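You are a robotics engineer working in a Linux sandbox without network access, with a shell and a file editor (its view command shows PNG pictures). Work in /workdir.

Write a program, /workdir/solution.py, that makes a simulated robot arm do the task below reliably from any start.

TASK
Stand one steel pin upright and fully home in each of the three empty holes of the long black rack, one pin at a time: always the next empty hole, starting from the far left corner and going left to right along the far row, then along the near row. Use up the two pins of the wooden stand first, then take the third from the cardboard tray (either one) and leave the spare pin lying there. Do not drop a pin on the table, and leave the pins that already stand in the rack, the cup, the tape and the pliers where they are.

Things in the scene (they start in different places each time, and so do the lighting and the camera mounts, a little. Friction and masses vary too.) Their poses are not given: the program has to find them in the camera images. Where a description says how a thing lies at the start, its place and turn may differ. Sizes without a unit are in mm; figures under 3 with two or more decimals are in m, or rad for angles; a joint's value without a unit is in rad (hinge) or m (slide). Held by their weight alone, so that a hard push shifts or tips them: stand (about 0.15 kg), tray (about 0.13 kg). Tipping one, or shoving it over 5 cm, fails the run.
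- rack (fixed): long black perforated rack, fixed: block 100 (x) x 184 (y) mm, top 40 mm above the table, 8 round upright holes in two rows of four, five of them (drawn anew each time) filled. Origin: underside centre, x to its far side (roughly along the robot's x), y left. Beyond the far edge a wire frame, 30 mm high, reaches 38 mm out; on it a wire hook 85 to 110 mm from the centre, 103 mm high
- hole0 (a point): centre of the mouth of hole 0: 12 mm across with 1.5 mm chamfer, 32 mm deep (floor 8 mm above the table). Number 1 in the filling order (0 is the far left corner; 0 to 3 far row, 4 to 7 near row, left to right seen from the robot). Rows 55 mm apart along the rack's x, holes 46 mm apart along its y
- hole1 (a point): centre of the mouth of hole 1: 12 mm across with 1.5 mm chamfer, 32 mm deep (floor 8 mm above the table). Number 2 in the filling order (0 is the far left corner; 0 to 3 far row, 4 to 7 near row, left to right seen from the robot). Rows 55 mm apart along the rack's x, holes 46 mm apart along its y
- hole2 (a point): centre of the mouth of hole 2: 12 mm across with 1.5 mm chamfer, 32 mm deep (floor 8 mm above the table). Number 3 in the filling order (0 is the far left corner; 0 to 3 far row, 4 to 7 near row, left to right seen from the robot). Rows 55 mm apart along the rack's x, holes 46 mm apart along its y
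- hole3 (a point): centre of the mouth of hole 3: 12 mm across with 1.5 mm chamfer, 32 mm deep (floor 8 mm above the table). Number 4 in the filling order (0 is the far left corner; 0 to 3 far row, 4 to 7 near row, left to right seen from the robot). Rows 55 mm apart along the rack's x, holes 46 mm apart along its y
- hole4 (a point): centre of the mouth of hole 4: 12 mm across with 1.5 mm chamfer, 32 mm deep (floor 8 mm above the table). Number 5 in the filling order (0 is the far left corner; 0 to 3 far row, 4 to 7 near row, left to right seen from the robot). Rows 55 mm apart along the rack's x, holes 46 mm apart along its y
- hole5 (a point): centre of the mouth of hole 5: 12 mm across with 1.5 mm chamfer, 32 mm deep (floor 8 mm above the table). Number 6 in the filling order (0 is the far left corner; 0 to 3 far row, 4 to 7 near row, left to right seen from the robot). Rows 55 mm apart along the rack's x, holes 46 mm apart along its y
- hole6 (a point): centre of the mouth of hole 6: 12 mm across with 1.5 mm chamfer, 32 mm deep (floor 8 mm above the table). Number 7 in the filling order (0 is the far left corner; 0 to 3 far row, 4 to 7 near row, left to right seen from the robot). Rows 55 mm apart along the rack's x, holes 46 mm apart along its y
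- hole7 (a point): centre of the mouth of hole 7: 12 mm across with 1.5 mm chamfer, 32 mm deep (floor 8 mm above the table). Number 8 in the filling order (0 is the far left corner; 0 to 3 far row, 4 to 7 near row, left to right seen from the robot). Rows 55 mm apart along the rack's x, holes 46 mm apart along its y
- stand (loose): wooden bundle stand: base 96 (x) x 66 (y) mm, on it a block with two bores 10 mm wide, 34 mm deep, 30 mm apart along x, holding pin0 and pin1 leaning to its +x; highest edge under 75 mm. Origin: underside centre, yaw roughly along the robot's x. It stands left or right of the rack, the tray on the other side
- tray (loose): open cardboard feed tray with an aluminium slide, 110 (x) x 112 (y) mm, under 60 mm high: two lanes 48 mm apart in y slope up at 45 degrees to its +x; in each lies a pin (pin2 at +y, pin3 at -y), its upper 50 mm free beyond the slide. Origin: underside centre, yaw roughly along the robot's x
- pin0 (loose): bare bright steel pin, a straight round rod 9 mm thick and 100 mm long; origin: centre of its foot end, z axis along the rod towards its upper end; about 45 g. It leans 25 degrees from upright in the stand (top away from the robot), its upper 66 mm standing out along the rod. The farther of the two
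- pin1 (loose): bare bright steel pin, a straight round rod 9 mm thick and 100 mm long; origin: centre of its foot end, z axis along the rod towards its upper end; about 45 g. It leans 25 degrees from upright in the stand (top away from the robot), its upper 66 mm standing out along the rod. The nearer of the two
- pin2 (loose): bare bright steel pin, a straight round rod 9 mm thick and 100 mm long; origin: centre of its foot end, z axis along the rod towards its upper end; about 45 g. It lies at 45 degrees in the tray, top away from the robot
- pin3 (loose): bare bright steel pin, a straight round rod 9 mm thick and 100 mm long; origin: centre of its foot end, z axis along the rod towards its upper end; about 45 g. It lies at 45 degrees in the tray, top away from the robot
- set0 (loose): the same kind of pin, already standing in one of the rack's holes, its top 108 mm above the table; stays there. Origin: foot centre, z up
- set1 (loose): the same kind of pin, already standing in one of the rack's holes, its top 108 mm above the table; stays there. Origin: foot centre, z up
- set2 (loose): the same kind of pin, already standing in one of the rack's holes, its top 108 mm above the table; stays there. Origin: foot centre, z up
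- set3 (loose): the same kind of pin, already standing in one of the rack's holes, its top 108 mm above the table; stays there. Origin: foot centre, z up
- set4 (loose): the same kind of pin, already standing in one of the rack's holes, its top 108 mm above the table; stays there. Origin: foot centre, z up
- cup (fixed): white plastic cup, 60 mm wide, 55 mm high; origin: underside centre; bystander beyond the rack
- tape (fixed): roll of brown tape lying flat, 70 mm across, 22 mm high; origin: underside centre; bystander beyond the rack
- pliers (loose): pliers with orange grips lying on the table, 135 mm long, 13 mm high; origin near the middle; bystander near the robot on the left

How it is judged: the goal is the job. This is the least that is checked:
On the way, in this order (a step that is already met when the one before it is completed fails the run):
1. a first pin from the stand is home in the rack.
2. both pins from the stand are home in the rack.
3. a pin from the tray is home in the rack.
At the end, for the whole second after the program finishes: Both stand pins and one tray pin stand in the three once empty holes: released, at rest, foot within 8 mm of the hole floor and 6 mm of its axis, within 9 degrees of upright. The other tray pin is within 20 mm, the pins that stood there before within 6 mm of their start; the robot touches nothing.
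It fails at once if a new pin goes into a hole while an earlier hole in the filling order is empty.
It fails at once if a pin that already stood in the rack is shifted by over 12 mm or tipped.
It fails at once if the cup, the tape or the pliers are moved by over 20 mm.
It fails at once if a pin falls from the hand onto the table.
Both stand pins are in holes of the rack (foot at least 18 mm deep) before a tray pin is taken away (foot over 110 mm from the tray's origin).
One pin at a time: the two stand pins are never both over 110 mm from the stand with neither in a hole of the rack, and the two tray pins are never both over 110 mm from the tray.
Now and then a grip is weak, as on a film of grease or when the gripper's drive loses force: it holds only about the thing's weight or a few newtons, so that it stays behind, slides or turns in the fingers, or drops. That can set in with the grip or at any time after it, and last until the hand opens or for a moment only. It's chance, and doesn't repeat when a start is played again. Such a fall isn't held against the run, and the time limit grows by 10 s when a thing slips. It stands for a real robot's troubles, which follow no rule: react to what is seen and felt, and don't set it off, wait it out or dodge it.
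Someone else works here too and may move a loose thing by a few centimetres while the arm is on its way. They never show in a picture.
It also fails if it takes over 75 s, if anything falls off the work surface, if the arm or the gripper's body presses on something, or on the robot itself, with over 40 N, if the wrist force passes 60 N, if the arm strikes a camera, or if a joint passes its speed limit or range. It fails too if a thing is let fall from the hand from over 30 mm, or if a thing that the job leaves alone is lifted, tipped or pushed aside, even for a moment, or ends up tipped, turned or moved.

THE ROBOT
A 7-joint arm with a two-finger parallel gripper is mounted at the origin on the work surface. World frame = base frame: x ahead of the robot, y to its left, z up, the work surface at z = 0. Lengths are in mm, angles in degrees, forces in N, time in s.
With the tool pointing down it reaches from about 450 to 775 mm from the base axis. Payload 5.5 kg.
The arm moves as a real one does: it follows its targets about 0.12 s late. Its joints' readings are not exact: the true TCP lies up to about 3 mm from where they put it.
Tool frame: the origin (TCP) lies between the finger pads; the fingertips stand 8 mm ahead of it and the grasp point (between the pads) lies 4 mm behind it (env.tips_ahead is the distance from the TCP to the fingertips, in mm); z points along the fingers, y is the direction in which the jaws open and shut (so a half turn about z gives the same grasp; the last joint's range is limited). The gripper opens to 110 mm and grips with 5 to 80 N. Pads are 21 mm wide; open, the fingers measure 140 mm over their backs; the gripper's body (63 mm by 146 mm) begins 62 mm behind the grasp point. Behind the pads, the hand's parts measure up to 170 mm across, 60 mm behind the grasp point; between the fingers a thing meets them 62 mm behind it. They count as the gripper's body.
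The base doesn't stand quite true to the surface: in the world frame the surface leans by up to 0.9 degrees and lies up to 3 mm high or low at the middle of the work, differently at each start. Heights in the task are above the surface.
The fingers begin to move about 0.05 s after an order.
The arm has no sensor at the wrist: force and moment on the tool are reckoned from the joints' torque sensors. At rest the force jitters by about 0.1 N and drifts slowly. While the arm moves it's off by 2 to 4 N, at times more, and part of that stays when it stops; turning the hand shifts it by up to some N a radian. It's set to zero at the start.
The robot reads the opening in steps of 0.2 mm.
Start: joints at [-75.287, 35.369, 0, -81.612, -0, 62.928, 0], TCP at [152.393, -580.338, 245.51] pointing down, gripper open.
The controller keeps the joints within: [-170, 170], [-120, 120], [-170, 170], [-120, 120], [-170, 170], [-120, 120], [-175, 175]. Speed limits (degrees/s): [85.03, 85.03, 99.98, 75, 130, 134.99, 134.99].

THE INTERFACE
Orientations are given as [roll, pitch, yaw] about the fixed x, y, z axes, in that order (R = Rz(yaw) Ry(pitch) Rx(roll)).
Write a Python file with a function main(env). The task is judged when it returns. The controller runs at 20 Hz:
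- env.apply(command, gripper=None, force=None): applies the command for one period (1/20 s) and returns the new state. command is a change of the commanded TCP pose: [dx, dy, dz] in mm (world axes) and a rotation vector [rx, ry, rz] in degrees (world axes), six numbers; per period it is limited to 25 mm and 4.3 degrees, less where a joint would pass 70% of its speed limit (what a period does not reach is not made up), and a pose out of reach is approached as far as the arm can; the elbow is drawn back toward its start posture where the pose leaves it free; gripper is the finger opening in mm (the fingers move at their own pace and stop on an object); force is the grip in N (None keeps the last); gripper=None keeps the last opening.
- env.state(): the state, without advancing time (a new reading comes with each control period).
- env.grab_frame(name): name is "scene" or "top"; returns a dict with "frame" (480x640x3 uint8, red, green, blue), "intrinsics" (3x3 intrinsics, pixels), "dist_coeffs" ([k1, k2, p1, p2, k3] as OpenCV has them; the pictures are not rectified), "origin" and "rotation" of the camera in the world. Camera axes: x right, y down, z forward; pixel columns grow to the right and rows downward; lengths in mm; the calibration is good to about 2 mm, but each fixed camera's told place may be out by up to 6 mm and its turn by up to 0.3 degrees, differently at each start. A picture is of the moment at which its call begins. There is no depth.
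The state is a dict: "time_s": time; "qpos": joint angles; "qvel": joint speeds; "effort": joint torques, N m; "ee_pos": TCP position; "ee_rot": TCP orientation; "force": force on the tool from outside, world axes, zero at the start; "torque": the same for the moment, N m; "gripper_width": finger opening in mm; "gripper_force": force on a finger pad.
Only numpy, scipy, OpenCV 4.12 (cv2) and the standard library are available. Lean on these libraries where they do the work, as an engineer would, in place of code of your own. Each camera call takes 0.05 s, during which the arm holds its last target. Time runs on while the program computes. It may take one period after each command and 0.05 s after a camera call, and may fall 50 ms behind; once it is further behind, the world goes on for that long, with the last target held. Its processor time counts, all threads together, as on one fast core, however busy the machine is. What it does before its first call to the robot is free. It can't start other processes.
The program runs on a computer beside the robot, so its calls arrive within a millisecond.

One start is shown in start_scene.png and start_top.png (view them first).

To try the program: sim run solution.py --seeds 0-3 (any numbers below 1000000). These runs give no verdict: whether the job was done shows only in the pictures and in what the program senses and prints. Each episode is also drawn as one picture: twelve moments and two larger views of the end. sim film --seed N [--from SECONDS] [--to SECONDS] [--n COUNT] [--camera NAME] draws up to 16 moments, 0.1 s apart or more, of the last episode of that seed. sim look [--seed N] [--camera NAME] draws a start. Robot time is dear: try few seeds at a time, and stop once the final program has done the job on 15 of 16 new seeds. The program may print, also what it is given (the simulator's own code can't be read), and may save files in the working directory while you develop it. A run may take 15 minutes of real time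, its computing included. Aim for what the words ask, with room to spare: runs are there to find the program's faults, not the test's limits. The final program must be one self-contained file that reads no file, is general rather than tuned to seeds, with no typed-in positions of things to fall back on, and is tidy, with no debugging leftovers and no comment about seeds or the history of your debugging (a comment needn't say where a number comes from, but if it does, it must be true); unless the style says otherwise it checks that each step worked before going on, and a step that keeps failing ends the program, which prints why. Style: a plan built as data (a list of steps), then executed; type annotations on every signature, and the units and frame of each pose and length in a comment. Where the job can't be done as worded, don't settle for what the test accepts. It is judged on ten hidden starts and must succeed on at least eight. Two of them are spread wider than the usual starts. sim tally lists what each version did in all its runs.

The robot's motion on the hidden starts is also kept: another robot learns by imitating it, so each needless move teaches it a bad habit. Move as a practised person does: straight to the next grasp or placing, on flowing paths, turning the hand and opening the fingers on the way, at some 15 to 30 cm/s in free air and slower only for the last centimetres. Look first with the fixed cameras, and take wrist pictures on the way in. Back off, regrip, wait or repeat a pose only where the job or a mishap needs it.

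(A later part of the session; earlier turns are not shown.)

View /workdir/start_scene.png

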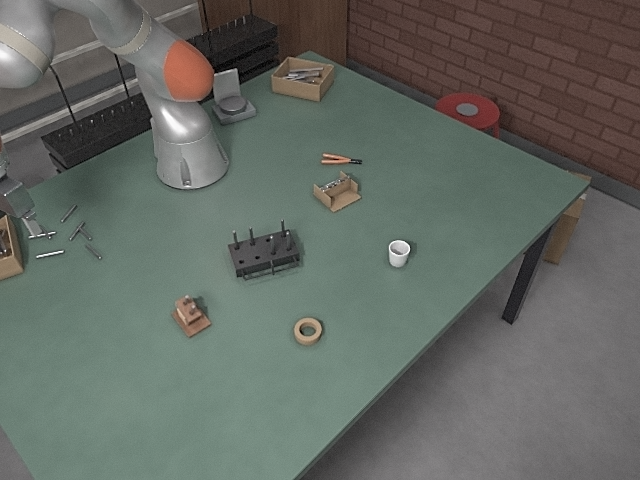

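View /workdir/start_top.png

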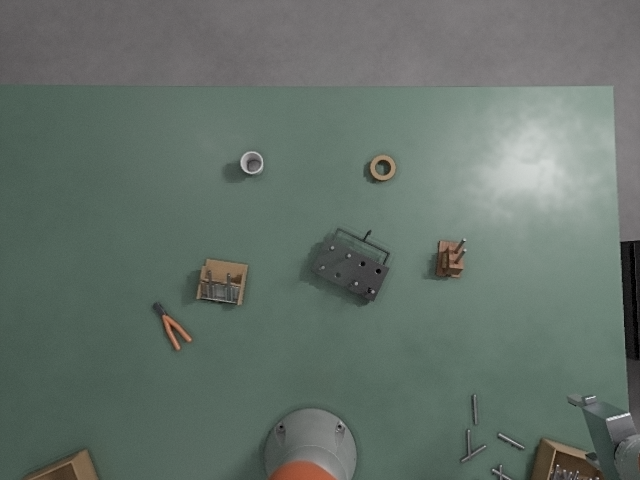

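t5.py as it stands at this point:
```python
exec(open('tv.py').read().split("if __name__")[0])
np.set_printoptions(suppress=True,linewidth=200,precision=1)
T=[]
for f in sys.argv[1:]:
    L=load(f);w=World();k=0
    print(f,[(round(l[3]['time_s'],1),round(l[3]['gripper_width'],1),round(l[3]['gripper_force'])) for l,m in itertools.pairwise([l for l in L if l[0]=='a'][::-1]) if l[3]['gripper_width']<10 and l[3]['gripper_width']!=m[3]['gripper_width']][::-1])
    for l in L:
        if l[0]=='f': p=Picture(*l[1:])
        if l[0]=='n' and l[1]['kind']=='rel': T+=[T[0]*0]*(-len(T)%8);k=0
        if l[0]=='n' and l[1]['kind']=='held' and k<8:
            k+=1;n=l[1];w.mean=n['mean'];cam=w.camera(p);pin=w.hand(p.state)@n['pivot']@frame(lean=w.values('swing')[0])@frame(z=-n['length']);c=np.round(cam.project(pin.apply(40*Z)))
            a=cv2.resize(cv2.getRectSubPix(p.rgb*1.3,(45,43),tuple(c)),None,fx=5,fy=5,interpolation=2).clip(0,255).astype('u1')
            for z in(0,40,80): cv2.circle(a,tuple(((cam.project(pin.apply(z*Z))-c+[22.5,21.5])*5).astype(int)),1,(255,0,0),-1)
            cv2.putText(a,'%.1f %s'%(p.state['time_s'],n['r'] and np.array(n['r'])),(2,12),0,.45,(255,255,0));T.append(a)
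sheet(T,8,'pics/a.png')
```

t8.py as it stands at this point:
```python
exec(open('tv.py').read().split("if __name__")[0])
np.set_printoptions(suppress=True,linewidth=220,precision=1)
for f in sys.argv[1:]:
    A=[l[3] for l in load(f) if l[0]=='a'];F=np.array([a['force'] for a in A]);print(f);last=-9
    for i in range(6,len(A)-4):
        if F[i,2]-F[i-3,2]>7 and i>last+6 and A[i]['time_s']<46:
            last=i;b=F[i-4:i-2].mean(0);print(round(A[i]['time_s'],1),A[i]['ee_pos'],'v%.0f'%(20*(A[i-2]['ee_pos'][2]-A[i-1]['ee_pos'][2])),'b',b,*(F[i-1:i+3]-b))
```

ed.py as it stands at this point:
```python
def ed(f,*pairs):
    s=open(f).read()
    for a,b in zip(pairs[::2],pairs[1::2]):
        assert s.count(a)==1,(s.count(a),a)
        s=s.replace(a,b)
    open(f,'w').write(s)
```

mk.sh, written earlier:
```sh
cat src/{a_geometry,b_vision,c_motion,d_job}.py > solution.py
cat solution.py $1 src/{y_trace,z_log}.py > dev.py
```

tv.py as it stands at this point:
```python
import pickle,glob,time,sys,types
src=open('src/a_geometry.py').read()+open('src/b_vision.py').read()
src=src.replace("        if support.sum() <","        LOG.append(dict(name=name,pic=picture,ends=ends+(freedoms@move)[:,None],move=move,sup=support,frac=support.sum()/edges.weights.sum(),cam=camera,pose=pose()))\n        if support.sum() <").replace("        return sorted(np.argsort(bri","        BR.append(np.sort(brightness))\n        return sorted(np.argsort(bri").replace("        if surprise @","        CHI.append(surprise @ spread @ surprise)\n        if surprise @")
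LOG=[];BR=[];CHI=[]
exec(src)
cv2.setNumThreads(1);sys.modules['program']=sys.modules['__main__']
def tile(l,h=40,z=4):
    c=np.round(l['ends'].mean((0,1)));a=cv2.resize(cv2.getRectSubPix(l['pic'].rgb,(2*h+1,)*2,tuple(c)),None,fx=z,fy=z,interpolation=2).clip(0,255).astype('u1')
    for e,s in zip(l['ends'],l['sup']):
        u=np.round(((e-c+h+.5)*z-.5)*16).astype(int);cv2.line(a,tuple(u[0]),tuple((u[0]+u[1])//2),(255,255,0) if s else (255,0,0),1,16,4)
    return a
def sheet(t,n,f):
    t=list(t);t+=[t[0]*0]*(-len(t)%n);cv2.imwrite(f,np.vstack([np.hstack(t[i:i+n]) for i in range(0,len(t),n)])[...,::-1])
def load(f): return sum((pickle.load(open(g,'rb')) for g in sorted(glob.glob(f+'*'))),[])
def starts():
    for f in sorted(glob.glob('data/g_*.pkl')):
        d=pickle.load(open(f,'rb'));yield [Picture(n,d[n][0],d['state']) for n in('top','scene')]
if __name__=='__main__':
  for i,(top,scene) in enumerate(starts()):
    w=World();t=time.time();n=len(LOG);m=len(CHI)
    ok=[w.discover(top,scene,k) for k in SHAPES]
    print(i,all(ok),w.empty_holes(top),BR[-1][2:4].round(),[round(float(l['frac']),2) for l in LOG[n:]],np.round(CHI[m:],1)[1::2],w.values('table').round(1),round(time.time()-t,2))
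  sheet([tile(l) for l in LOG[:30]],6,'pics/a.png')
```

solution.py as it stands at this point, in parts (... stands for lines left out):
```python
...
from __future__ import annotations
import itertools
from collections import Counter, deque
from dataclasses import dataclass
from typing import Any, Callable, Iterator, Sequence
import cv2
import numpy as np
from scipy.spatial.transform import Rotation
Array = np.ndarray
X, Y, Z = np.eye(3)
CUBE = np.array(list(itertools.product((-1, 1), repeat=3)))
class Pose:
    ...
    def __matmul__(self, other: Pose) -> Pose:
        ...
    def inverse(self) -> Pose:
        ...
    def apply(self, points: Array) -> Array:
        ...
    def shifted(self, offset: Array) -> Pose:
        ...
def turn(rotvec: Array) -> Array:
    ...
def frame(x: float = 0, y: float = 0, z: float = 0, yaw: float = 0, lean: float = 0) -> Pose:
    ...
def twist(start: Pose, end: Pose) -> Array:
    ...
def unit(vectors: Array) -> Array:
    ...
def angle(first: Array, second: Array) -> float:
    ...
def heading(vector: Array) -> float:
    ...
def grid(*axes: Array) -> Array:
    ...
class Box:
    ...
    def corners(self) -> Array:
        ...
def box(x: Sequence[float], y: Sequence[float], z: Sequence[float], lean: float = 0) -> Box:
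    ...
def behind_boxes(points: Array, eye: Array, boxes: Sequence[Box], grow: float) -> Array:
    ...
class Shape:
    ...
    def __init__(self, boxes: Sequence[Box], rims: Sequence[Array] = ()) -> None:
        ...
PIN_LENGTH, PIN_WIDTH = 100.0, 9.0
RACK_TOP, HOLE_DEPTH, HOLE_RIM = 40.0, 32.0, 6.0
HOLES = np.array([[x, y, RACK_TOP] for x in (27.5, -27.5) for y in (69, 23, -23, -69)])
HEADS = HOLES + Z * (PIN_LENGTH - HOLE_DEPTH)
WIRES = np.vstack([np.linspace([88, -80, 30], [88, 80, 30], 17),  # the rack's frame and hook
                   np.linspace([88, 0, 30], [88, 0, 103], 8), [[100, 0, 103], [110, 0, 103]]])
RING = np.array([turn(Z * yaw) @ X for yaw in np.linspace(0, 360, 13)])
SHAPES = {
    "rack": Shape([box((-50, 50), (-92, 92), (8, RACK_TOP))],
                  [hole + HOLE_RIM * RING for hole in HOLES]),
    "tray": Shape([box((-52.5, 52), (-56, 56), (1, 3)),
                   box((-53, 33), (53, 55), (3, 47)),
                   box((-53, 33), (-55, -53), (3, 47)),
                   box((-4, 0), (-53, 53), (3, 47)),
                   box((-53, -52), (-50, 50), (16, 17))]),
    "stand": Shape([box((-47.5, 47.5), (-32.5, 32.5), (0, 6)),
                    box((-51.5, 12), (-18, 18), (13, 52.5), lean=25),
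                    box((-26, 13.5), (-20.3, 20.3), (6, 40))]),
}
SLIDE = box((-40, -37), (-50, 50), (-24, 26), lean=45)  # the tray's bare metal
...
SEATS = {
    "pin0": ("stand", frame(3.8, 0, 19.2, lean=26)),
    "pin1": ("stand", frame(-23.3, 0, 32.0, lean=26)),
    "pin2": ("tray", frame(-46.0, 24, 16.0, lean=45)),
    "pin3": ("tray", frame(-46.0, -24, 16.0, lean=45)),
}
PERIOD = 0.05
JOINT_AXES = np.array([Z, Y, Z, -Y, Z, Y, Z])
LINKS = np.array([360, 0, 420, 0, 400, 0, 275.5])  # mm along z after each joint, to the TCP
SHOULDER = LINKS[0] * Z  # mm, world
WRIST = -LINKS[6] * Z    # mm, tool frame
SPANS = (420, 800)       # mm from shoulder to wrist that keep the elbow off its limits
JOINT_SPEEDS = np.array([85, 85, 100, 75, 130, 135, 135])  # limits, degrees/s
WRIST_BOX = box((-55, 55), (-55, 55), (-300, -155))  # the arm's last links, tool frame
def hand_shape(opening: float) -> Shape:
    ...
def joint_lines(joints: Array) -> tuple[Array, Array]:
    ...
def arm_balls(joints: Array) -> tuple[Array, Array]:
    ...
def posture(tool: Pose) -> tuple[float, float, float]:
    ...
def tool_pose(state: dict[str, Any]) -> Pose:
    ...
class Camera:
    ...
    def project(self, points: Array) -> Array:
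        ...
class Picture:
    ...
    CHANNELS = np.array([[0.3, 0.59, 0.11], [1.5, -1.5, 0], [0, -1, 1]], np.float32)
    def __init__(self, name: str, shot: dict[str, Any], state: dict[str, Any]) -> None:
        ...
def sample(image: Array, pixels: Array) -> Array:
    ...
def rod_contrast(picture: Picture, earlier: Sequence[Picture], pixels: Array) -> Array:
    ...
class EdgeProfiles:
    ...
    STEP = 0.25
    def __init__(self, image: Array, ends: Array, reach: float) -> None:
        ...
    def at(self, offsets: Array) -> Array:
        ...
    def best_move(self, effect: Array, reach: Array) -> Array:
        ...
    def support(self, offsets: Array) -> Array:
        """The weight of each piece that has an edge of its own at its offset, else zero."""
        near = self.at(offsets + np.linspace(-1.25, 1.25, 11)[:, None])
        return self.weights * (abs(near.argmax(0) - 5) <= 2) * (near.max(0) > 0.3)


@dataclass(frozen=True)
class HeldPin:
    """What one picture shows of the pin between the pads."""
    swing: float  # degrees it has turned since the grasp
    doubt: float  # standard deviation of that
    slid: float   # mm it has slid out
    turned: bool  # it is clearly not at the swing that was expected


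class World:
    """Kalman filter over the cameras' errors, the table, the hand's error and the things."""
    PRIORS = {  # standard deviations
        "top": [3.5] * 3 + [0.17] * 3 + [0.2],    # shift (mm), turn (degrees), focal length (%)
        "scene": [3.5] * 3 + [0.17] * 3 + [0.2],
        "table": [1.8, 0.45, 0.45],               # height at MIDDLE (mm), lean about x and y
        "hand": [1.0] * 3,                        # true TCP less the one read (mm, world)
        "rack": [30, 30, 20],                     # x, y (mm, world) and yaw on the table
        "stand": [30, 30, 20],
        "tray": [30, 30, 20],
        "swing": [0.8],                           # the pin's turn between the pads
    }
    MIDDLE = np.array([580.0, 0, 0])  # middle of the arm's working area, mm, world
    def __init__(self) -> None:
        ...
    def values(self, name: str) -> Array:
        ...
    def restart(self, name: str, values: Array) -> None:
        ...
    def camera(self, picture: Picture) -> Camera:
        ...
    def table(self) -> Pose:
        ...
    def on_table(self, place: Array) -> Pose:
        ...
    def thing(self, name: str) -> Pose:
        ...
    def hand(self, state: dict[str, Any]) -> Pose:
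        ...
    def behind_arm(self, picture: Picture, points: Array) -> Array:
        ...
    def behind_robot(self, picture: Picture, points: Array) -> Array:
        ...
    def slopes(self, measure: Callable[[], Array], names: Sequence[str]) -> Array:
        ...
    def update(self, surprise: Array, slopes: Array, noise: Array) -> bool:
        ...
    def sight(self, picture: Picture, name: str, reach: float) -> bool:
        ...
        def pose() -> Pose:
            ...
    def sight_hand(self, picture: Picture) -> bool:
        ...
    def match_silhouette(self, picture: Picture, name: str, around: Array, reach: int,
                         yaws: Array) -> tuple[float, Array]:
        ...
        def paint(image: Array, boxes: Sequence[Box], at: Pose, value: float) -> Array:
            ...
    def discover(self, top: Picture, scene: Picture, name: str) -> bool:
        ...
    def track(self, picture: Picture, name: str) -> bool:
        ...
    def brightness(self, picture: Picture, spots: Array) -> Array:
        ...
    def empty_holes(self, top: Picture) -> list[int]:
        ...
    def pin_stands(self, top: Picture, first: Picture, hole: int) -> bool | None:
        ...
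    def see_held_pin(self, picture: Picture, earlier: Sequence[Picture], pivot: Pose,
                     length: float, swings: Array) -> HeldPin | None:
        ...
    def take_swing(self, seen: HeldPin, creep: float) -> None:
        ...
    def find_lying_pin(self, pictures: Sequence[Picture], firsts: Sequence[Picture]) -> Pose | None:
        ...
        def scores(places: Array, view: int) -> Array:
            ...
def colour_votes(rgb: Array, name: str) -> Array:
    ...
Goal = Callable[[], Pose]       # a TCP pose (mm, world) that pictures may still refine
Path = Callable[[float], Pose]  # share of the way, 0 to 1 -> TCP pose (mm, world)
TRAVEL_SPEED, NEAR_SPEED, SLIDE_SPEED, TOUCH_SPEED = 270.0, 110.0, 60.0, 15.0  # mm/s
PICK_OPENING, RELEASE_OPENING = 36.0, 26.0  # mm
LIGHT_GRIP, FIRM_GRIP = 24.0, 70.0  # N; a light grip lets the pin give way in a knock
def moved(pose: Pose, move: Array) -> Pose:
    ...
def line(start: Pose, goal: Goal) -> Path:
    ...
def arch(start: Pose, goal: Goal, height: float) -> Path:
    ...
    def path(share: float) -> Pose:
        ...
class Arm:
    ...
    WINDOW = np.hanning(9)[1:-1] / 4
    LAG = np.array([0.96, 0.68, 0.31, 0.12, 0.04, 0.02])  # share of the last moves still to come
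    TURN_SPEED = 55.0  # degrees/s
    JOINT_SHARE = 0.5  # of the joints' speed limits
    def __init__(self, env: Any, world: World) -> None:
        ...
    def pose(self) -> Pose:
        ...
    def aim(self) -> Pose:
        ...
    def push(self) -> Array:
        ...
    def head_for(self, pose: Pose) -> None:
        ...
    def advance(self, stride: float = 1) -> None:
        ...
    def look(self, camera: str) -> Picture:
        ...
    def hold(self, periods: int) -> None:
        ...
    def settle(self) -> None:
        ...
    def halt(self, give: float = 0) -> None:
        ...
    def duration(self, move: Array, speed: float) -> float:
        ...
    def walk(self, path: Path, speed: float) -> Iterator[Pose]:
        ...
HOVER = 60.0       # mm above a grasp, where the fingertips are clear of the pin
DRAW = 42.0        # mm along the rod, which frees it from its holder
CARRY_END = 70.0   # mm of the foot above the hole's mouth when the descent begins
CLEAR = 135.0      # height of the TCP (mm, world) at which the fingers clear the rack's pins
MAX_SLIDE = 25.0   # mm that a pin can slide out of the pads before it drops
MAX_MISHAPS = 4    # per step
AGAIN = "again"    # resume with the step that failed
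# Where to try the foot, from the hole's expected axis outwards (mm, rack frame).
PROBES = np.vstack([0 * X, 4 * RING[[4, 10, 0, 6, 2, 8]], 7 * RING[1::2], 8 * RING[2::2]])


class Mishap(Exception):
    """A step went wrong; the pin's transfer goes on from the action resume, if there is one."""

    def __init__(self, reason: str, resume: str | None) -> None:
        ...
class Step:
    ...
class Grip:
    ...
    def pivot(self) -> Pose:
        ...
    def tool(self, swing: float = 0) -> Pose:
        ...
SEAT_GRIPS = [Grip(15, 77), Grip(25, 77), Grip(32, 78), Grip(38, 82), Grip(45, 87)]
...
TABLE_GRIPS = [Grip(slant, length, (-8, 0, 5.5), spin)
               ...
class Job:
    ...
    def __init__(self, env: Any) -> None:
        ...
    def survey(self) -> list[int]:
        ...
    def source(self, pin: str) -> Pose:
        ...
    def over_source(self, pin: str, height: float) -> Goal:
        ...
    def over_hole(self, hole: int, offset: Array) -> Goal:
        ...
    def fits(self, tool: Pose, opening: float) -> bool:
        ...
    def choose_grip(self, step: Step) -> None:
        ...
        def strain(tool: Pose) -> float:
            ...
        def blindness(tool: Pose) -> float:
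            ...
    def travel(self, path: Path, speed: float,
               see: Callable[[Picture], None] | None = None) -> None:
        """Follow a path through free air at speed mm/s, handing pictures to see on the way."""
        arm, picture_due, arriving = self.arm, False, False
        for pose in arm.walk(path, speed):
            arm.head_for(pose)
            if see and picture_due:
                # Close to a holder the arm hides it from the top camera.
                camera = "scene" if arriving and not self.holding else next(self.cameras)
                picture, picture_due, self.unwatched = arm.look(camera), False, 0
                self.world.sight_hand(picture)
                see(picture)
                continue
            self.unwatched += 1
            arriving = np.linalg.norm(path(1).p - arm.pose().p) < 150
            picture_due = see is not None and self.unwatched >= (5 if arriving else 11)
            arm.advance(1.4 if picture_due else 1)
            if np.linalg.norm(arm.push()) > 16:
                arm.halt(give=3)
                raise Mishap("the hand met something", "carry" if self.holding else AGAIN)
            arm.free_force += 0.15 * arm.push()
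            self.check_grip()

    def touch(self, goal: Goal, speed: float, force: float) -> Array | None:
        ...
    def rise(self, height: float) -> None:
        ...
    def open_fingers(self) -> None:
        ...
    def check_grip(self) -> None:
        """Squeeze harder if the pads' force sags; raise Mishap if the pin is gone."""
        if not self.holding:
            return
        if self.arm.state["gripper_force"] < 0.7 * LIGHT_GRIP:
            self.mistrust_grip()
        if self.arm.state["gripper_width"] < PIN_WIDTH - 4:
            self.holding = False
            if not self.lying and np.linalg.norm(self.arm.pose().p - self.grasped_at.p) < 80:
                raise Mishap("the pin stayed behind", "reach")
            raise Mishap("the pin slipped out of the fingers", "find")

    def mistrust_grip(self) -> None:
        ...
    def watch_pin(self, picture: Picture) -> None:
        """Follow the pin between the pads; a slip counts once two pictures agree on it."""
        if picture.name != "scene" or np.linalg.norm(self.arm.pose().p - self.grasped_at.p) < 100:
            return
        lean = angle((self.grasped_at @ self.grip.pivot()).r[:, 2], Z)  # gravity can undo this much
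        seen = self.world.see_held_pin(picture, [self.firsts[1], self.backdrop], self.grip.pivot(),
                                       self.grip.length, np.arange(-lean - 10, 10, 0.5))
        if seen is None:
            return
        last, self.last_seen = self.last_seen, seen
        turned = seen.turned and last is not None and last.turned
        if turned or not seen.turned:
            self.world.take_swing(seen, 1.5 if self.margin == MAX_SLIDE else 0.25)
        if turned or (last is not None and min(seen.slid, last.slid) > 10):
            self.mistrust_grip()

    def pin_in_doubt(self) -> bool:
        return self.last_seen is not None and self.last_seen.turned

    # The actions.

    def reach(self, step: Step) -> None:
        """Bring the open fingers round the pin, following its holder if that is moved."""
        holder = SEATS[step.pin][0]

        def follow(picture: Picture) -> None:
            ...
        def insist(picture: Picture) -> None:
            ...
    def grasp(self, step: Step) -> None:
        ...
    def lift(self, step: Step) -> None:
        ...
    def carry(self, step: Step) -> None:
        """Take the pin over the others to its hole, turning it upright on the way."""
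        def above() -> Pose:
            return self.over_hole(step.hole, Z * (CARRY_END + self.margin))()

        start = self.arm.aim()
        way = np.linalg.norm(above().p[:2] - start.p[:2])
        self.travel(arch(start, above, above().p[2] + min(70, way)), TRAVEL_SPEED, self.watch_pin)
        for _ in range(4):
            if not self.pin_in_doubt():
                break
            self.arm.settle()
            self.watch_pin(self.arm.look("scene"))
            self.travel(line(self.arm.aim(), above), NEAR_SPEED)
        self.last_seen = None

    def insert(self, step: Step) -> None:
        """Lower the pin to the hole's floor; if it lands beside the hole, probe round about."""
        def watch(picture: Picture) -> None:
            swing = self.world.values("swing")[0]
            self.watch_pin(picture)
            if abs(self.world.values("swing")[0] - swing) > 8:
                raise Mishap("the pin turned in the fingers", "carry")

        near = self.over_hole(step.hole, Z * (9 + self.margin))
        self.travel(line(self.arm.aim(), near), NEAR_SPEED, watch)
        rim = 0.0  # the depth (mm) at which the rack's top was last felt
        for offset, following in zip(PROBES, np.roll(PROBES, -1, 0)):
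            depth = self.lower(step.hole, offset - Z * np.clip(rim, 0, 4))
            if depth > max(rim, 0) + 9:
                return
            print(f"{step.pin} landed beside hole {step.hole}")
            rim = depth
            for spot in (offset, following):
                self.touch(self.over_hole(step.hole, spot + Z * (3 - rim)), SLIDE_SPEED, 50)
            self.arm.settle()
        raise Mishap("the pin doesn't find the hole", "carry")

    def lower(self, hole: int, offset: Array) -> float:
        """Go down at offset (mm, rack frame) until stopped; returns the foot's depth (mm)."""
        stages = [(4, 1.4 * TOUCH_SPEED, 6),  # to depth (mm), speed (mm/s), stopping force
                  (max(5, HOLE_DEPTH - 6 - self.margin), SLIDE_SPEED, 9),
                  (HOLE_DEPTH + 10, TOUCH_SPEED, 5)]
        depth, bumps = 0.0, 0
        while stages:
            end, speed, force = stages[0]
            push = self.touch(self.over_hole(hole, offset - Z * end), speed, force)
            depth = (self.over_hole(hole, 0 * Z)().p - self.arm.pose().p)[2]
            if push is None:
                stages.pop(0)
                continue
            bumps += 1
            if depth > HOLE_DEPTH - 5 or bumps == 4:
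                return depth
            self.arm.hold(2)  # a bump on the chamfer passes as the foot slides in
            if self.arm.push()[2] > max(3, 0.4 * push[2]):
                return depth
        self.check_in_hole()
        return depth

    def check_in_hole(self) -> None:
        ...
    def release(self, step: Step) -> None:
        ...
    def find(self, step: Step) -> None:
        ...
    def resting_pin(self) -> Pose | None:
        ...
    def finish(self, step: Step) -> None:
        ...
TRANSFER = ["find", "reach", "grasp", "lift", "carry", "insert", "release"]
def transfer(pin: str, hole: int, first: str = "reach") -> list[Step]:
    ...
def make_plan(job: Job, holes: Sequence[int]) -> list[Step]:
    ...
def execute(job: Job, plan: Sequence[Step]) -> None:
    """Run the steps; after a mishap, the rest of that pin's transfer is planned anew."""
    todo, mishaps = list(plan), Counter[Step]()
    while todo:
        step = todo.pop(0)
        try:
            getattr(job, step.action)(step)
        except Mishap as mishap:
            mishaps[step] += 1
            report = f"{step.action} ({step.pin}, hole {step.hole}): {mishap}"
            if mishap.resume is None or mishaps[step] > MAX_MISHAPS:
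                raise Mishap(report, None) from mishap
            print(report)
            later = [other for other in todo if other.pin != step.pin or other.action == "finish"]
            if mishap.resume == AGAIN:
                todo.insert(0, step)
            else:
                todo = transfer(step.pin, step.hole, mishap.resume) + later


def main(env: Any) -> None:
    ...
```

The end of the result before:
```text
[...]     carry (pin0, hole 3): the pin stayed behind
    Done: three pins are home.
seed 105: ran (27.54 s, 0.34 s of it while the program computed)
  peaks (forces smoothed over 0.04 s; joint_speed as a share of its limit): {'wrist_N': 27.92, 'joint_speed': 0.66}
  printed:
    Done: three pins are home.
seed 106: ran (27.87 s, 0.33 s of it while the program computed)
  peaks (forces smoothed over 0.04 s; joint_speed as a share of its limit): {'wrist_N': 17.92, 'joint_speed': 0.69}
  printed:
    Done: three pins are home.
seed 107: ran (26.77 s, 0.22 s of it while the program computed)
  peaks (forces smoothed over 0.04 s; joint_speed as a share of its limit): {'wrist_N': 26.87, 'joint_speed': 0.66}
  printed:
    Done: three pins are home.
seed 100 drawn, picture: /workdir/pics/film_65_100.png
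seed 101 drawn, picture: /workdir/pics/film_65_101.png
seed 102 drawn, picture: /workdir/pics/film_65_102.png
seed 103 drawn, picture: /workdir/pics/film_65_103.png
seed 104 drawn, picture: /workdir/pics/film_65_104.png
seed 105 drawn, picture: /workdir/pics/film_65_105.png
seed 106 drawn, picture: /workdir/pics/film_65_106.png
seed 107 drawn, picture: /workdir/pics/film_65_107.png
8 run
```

```bash
cd /workdir; export OMP_NUM_THREADS=1; sim film --seed 100 --from 3 --to 10 --n 12; bash mk.sh; rm data/r_*; sim run dev.py --seeds 100 | tee data/out.txt; python3 t5.py $(grep -o 'data/r.*' data/out.txt); python3 t8.py $(grep -o 'data/r.*' data/out.txt)
```

View /workdir/pics/a.png

View /workdir/pics/film_65_100.png

```text
picture: /workdir/pics/part_1_100.png
seed 100: ran (30.6 s, 0.3 s of it while the program computed)
  peaks (forces smoothed over 0.04 s; joint_speed as a share of its limit): {'wrist_N': 21.28, 'joint_speed': 0.69}
  printed:
    [0, 4, 5] [630.4 -69.1 -19.2] [ 585.4 -321.5    9.1] [527.3 311.   19.2]
     10.1 pin1 38 36 depth 29.2 [0.1 0.5 5.4] -1.9/1 -2.9/1 -
     17.9 pin0 38 36 depth 34.8 [ 0.6 -0.9 15.9] - -3.4/0 -2.4/3
     mistrust 20.9 5.669103562831879
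     27.9 pin2 38 36 depth 34.9 [-2.6  0.7 18.2] - - 1.0/1 -0.0/0
    Done: three pins are home.
    data/r_2183254135.pkl
seed 100 drawn, picture: /workdir/pics/film_66_100.png
1 run
data/r_2183254135.pkl [(5.8, 8.5, 24), (13.3, 8.5, 24), (20.8, 8.5, 24), (20.9, 8.7, 6), (21.0, 9.0, 2), (21.1, 8.0, 70)]
data/r_2183254135.pkl
10.1 [681.3 -10.5  87.7] v16 b [1.9 5.3 3.8] [-0.5 -0.7  4.1] [-0.6 -0.5 11.2] [-1. -1.  6.] [-1.8 -1.8 -2.3]
17.9 [629.2   7.3  81.6] v15 b [1.5 3.3 4.6] [-0.   0.3  2.8] [ 0.4 -0.1 14.2] [-0.1  0.4 19.5] [-0.8  0.4 12.2]
27.9 [615.1 -35.5  83.8] v15 b [1.  3.5 4.7] [ 0.2  0.3 -0.8] [-2.5  1.2 16.4] [-3.7  1.1 23.9] [-3.5  0.6 15.3]
```

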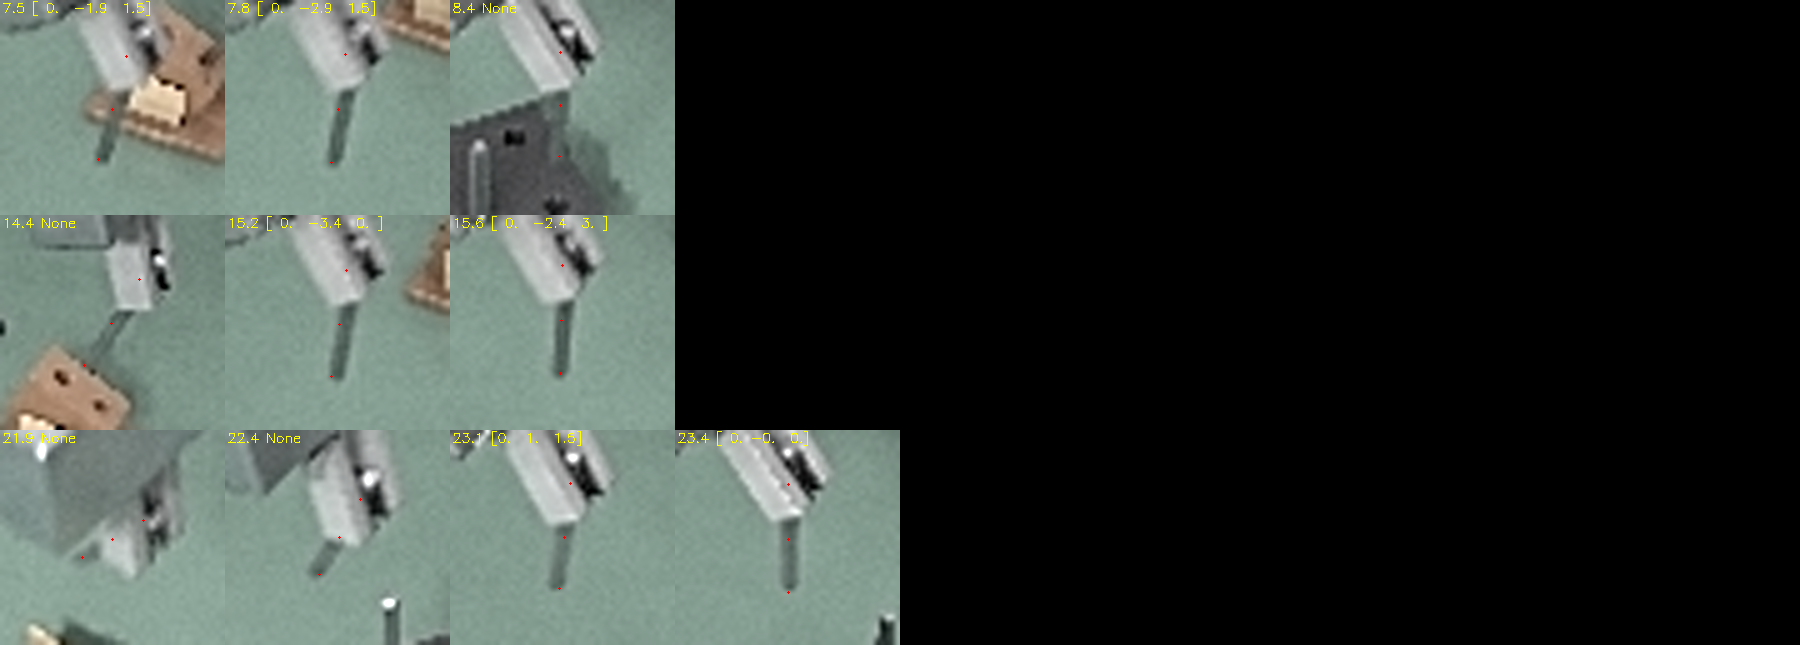

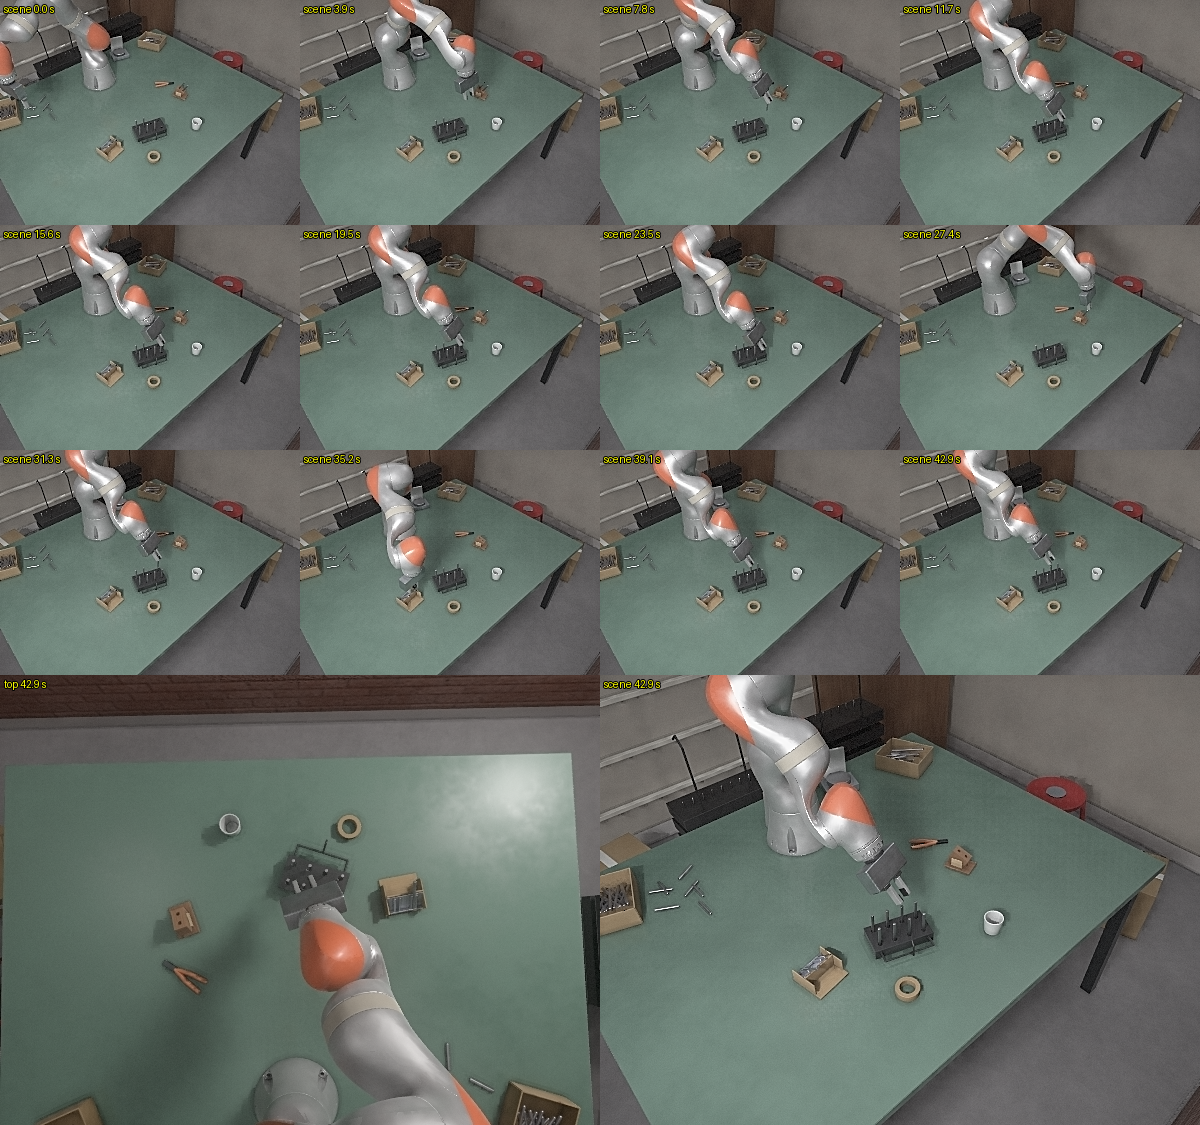

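```bash
cd /workdir; python3 - <<'E'
from ed import ed
ed('src/b_vision.py','"swing": [0.8],','"swing": [1.2],')
ed('src/d_job.py','''from the hole's expected axis outwards (mm, rack frame).
PROBES = np.vstack([0 * X, 4 * RING[[4, 10, 0, 6, 2, 8]], 7 * RING[1::2], 8 * RING[2::2]])''','''from the hole's expected axis outwards (mm, the upright pin's frame).
# They reach further along x, where the pin can swing between the pads.
PROBES = np.vstack([0 * X, 4 * RING[[0, 6, 8, 10, 2, 4]], 8 * RING[[6, 0]], 7 * RING[1::2],
                    12 * RING[[0, 6]]])''',
'''        for offset, following in zip(PROBES, np.roll(PROBES, -1, 0)):''','''        probes, squeeze = frame(yaw=self.place_yaw).apply(PROBES), self.arm.squeeze
        for offset, following in zip(probes, np.roll(probes, -1, 0)):''',
"            rim = depth\n","            rim, self.arm.squeeze = depth, squeeze\n",
"            self.arm.hold(2)  # a bump","            if not self.lying:\n                self.arm.squeeze = LIGHT_GRIP\n            self.arm.hold(2)  # a bump",
"arm.pose().p) < 150","arm.pose().p) < (220 if self.holding else 150)",
'''        for _ in range(4):
            if not self.pin_in_doubt():
                break
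            self.arm.settle()
            self.watch_pin(self.arm.look("scene"))
            self.travel(line(self.arm.aim(), above), NEAR_SPEED)
''','''        unsure = self.margin == MAX_SLIDE
        for _ in range(5):
            if not unsure and not (self.last_seen and self.last_seen.turned):
                break
            self.arm.settle()
            swing = self.world.values("swing")[0]
            self.watch_pin(self.arm.look("scene"))
            unsure = abs(self.world.values("swing")[0] - swing) > 1
            self.travel(line(self.arm.aim(), above), NEAR_SPEED)
''','''    def pin_in_doubt(self) -> bool:
        return self.last_seen is not None and self.last_seen.turned

''','',
'''        raise Mishap("the pin doesn't find the hole"''','''        self.mistrust_grip()
        raise Mishap("the pin doesn't find the hole"''',
'''            later = [other for other in todo if other.pin != step.pin or other.action == "finish"]
            if mishap.resume == AGAIN:
                todo.insert(0, step)
            else:
''','''            if mishap.resume == AGAIN:
                todo.insert(0, step)
            else:
                later = [rest for rest in todo if rest.pin != step.pin or rest.action == "finish"]
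''')
E
bash mk.sh; awk 'length>100' solution.py; sim run solution.py --seeds 200-207 | tee data/f2.txt
cat > fin.py <<'E'
import cv2,re,sys,numpy as np
T=[]
for f in re.findall(r'/workdir/pics/film\S+',open(sys.argv[1]).read()):
    a=cv2.imread(f);t=cv2.resize(np.hstack([a[800:1030,130:460],a[810:1040,740:1040]]),None,fx=1.5,fy=1.5,interpolation=2);cv2.putText(t,f[-7:-4],(2,18),0,.7,(0,255,255));T.append(t)
cv2.imwrite('pics/a.png',np.vstack([np.hstack(T[i:i+2]) for i in range(0,len(T),2)]))
E
python3 fin.py data/f2.txt
```

View /workdir/pics/a.png

```text
seed 200: ran (27.9 s, 0.45 s of it while the program computed)
  peaks (forces smoothed over 0.04 s; joint_speed as a share of its limit): {'wrist_N': 24.48, 'joint_speed': 0.62}
  printed:
    Done: three pins are home.
seed 201: ran (25.57 s, 0.53 s of it while the program computed)
  peaks (forces smoothed over 0.04 s; joint_speed as a share of its limit): {'wrist_N': 16.36, 'joint_speed': 0.6}
  printed:
    Done: three pins are home.
seed 202: ran (28.51 s, 0.31 s of it while the program computed)
  peaks (forces smoothed over 0.04 s; joint_speed as a share of its limit): {'wrist_N': 25.73, 'joint_speed': 0.69}
  printed:
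    Done: three pins are home.
seed 203: ran (31.85 s, 0.35 s of it while the program computed)
  peaks (forces smoothed over 0.04 s; joint_speed as a share of its limit): {'wrist_N': 25.41, 'joint_speed': 0.69}
  printed:
    carry (pin1, hole 0): the pin stayed behind
    carry (pin0, hole 3): the pin stayed behind
    Done: three pins are home.
seed 204: ran (29.46 s, 0.31 s of it while the program computed)
  peaks (forces smoothed over 0.04 s; joint_speed as a share of its limit): {'wrist_N': 20.02, 'joint_speed': 0.61}
  printed:
    Done: three pins are home.
seed 205: ran (25.32 s, 0.37 s of it while the program computed)
  peaks (forces smoothed over 0.04 s; joint_speed as a share of its limit): {'wrist_N': 17.67, 'joint_speed': 0.62}
  printed:
    Done: three pins are home.
seed 206: ran (26.47 s, 0.37 s of it while the program computed)
  peaks (forces smoothed over 0.04 s; joint_speed as a share of its limit): {'wrist_N': 28.96, 'joint_speed': 0.66}
  printed:
    Done: three pins are home.
seed 207: ran (25.23 s, 0.38 s of it while the program computed)
  peaks (forces smoothed over 0.04 s; joint_speed as a share of its limit): {'wrist_N': 25.13, 'joint_speed': 0.63}
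  printed:
    Done: three pins are home.
seed 200 drawn, picture: /workdir/pics/film_74_200.png
seed 201 drawn, picture: /workdir/pics/film_74_201.png
seed 202 drawn, picture: /workdir/pics/film_74_202.png
seed 203 drawn, picture: /workdir/pics/film_74_203.png
seed 204 drawn, picture: /workdir/pics/film_74_204.png
seed 205 drawn, picture: /workdir/pics/film_74_205.png
seed 206 drawn, picture: /workdir/pics/film_74_206.png
seed 207 drawn, picture: /workdir/pics/film_74_207.png
8 run
```

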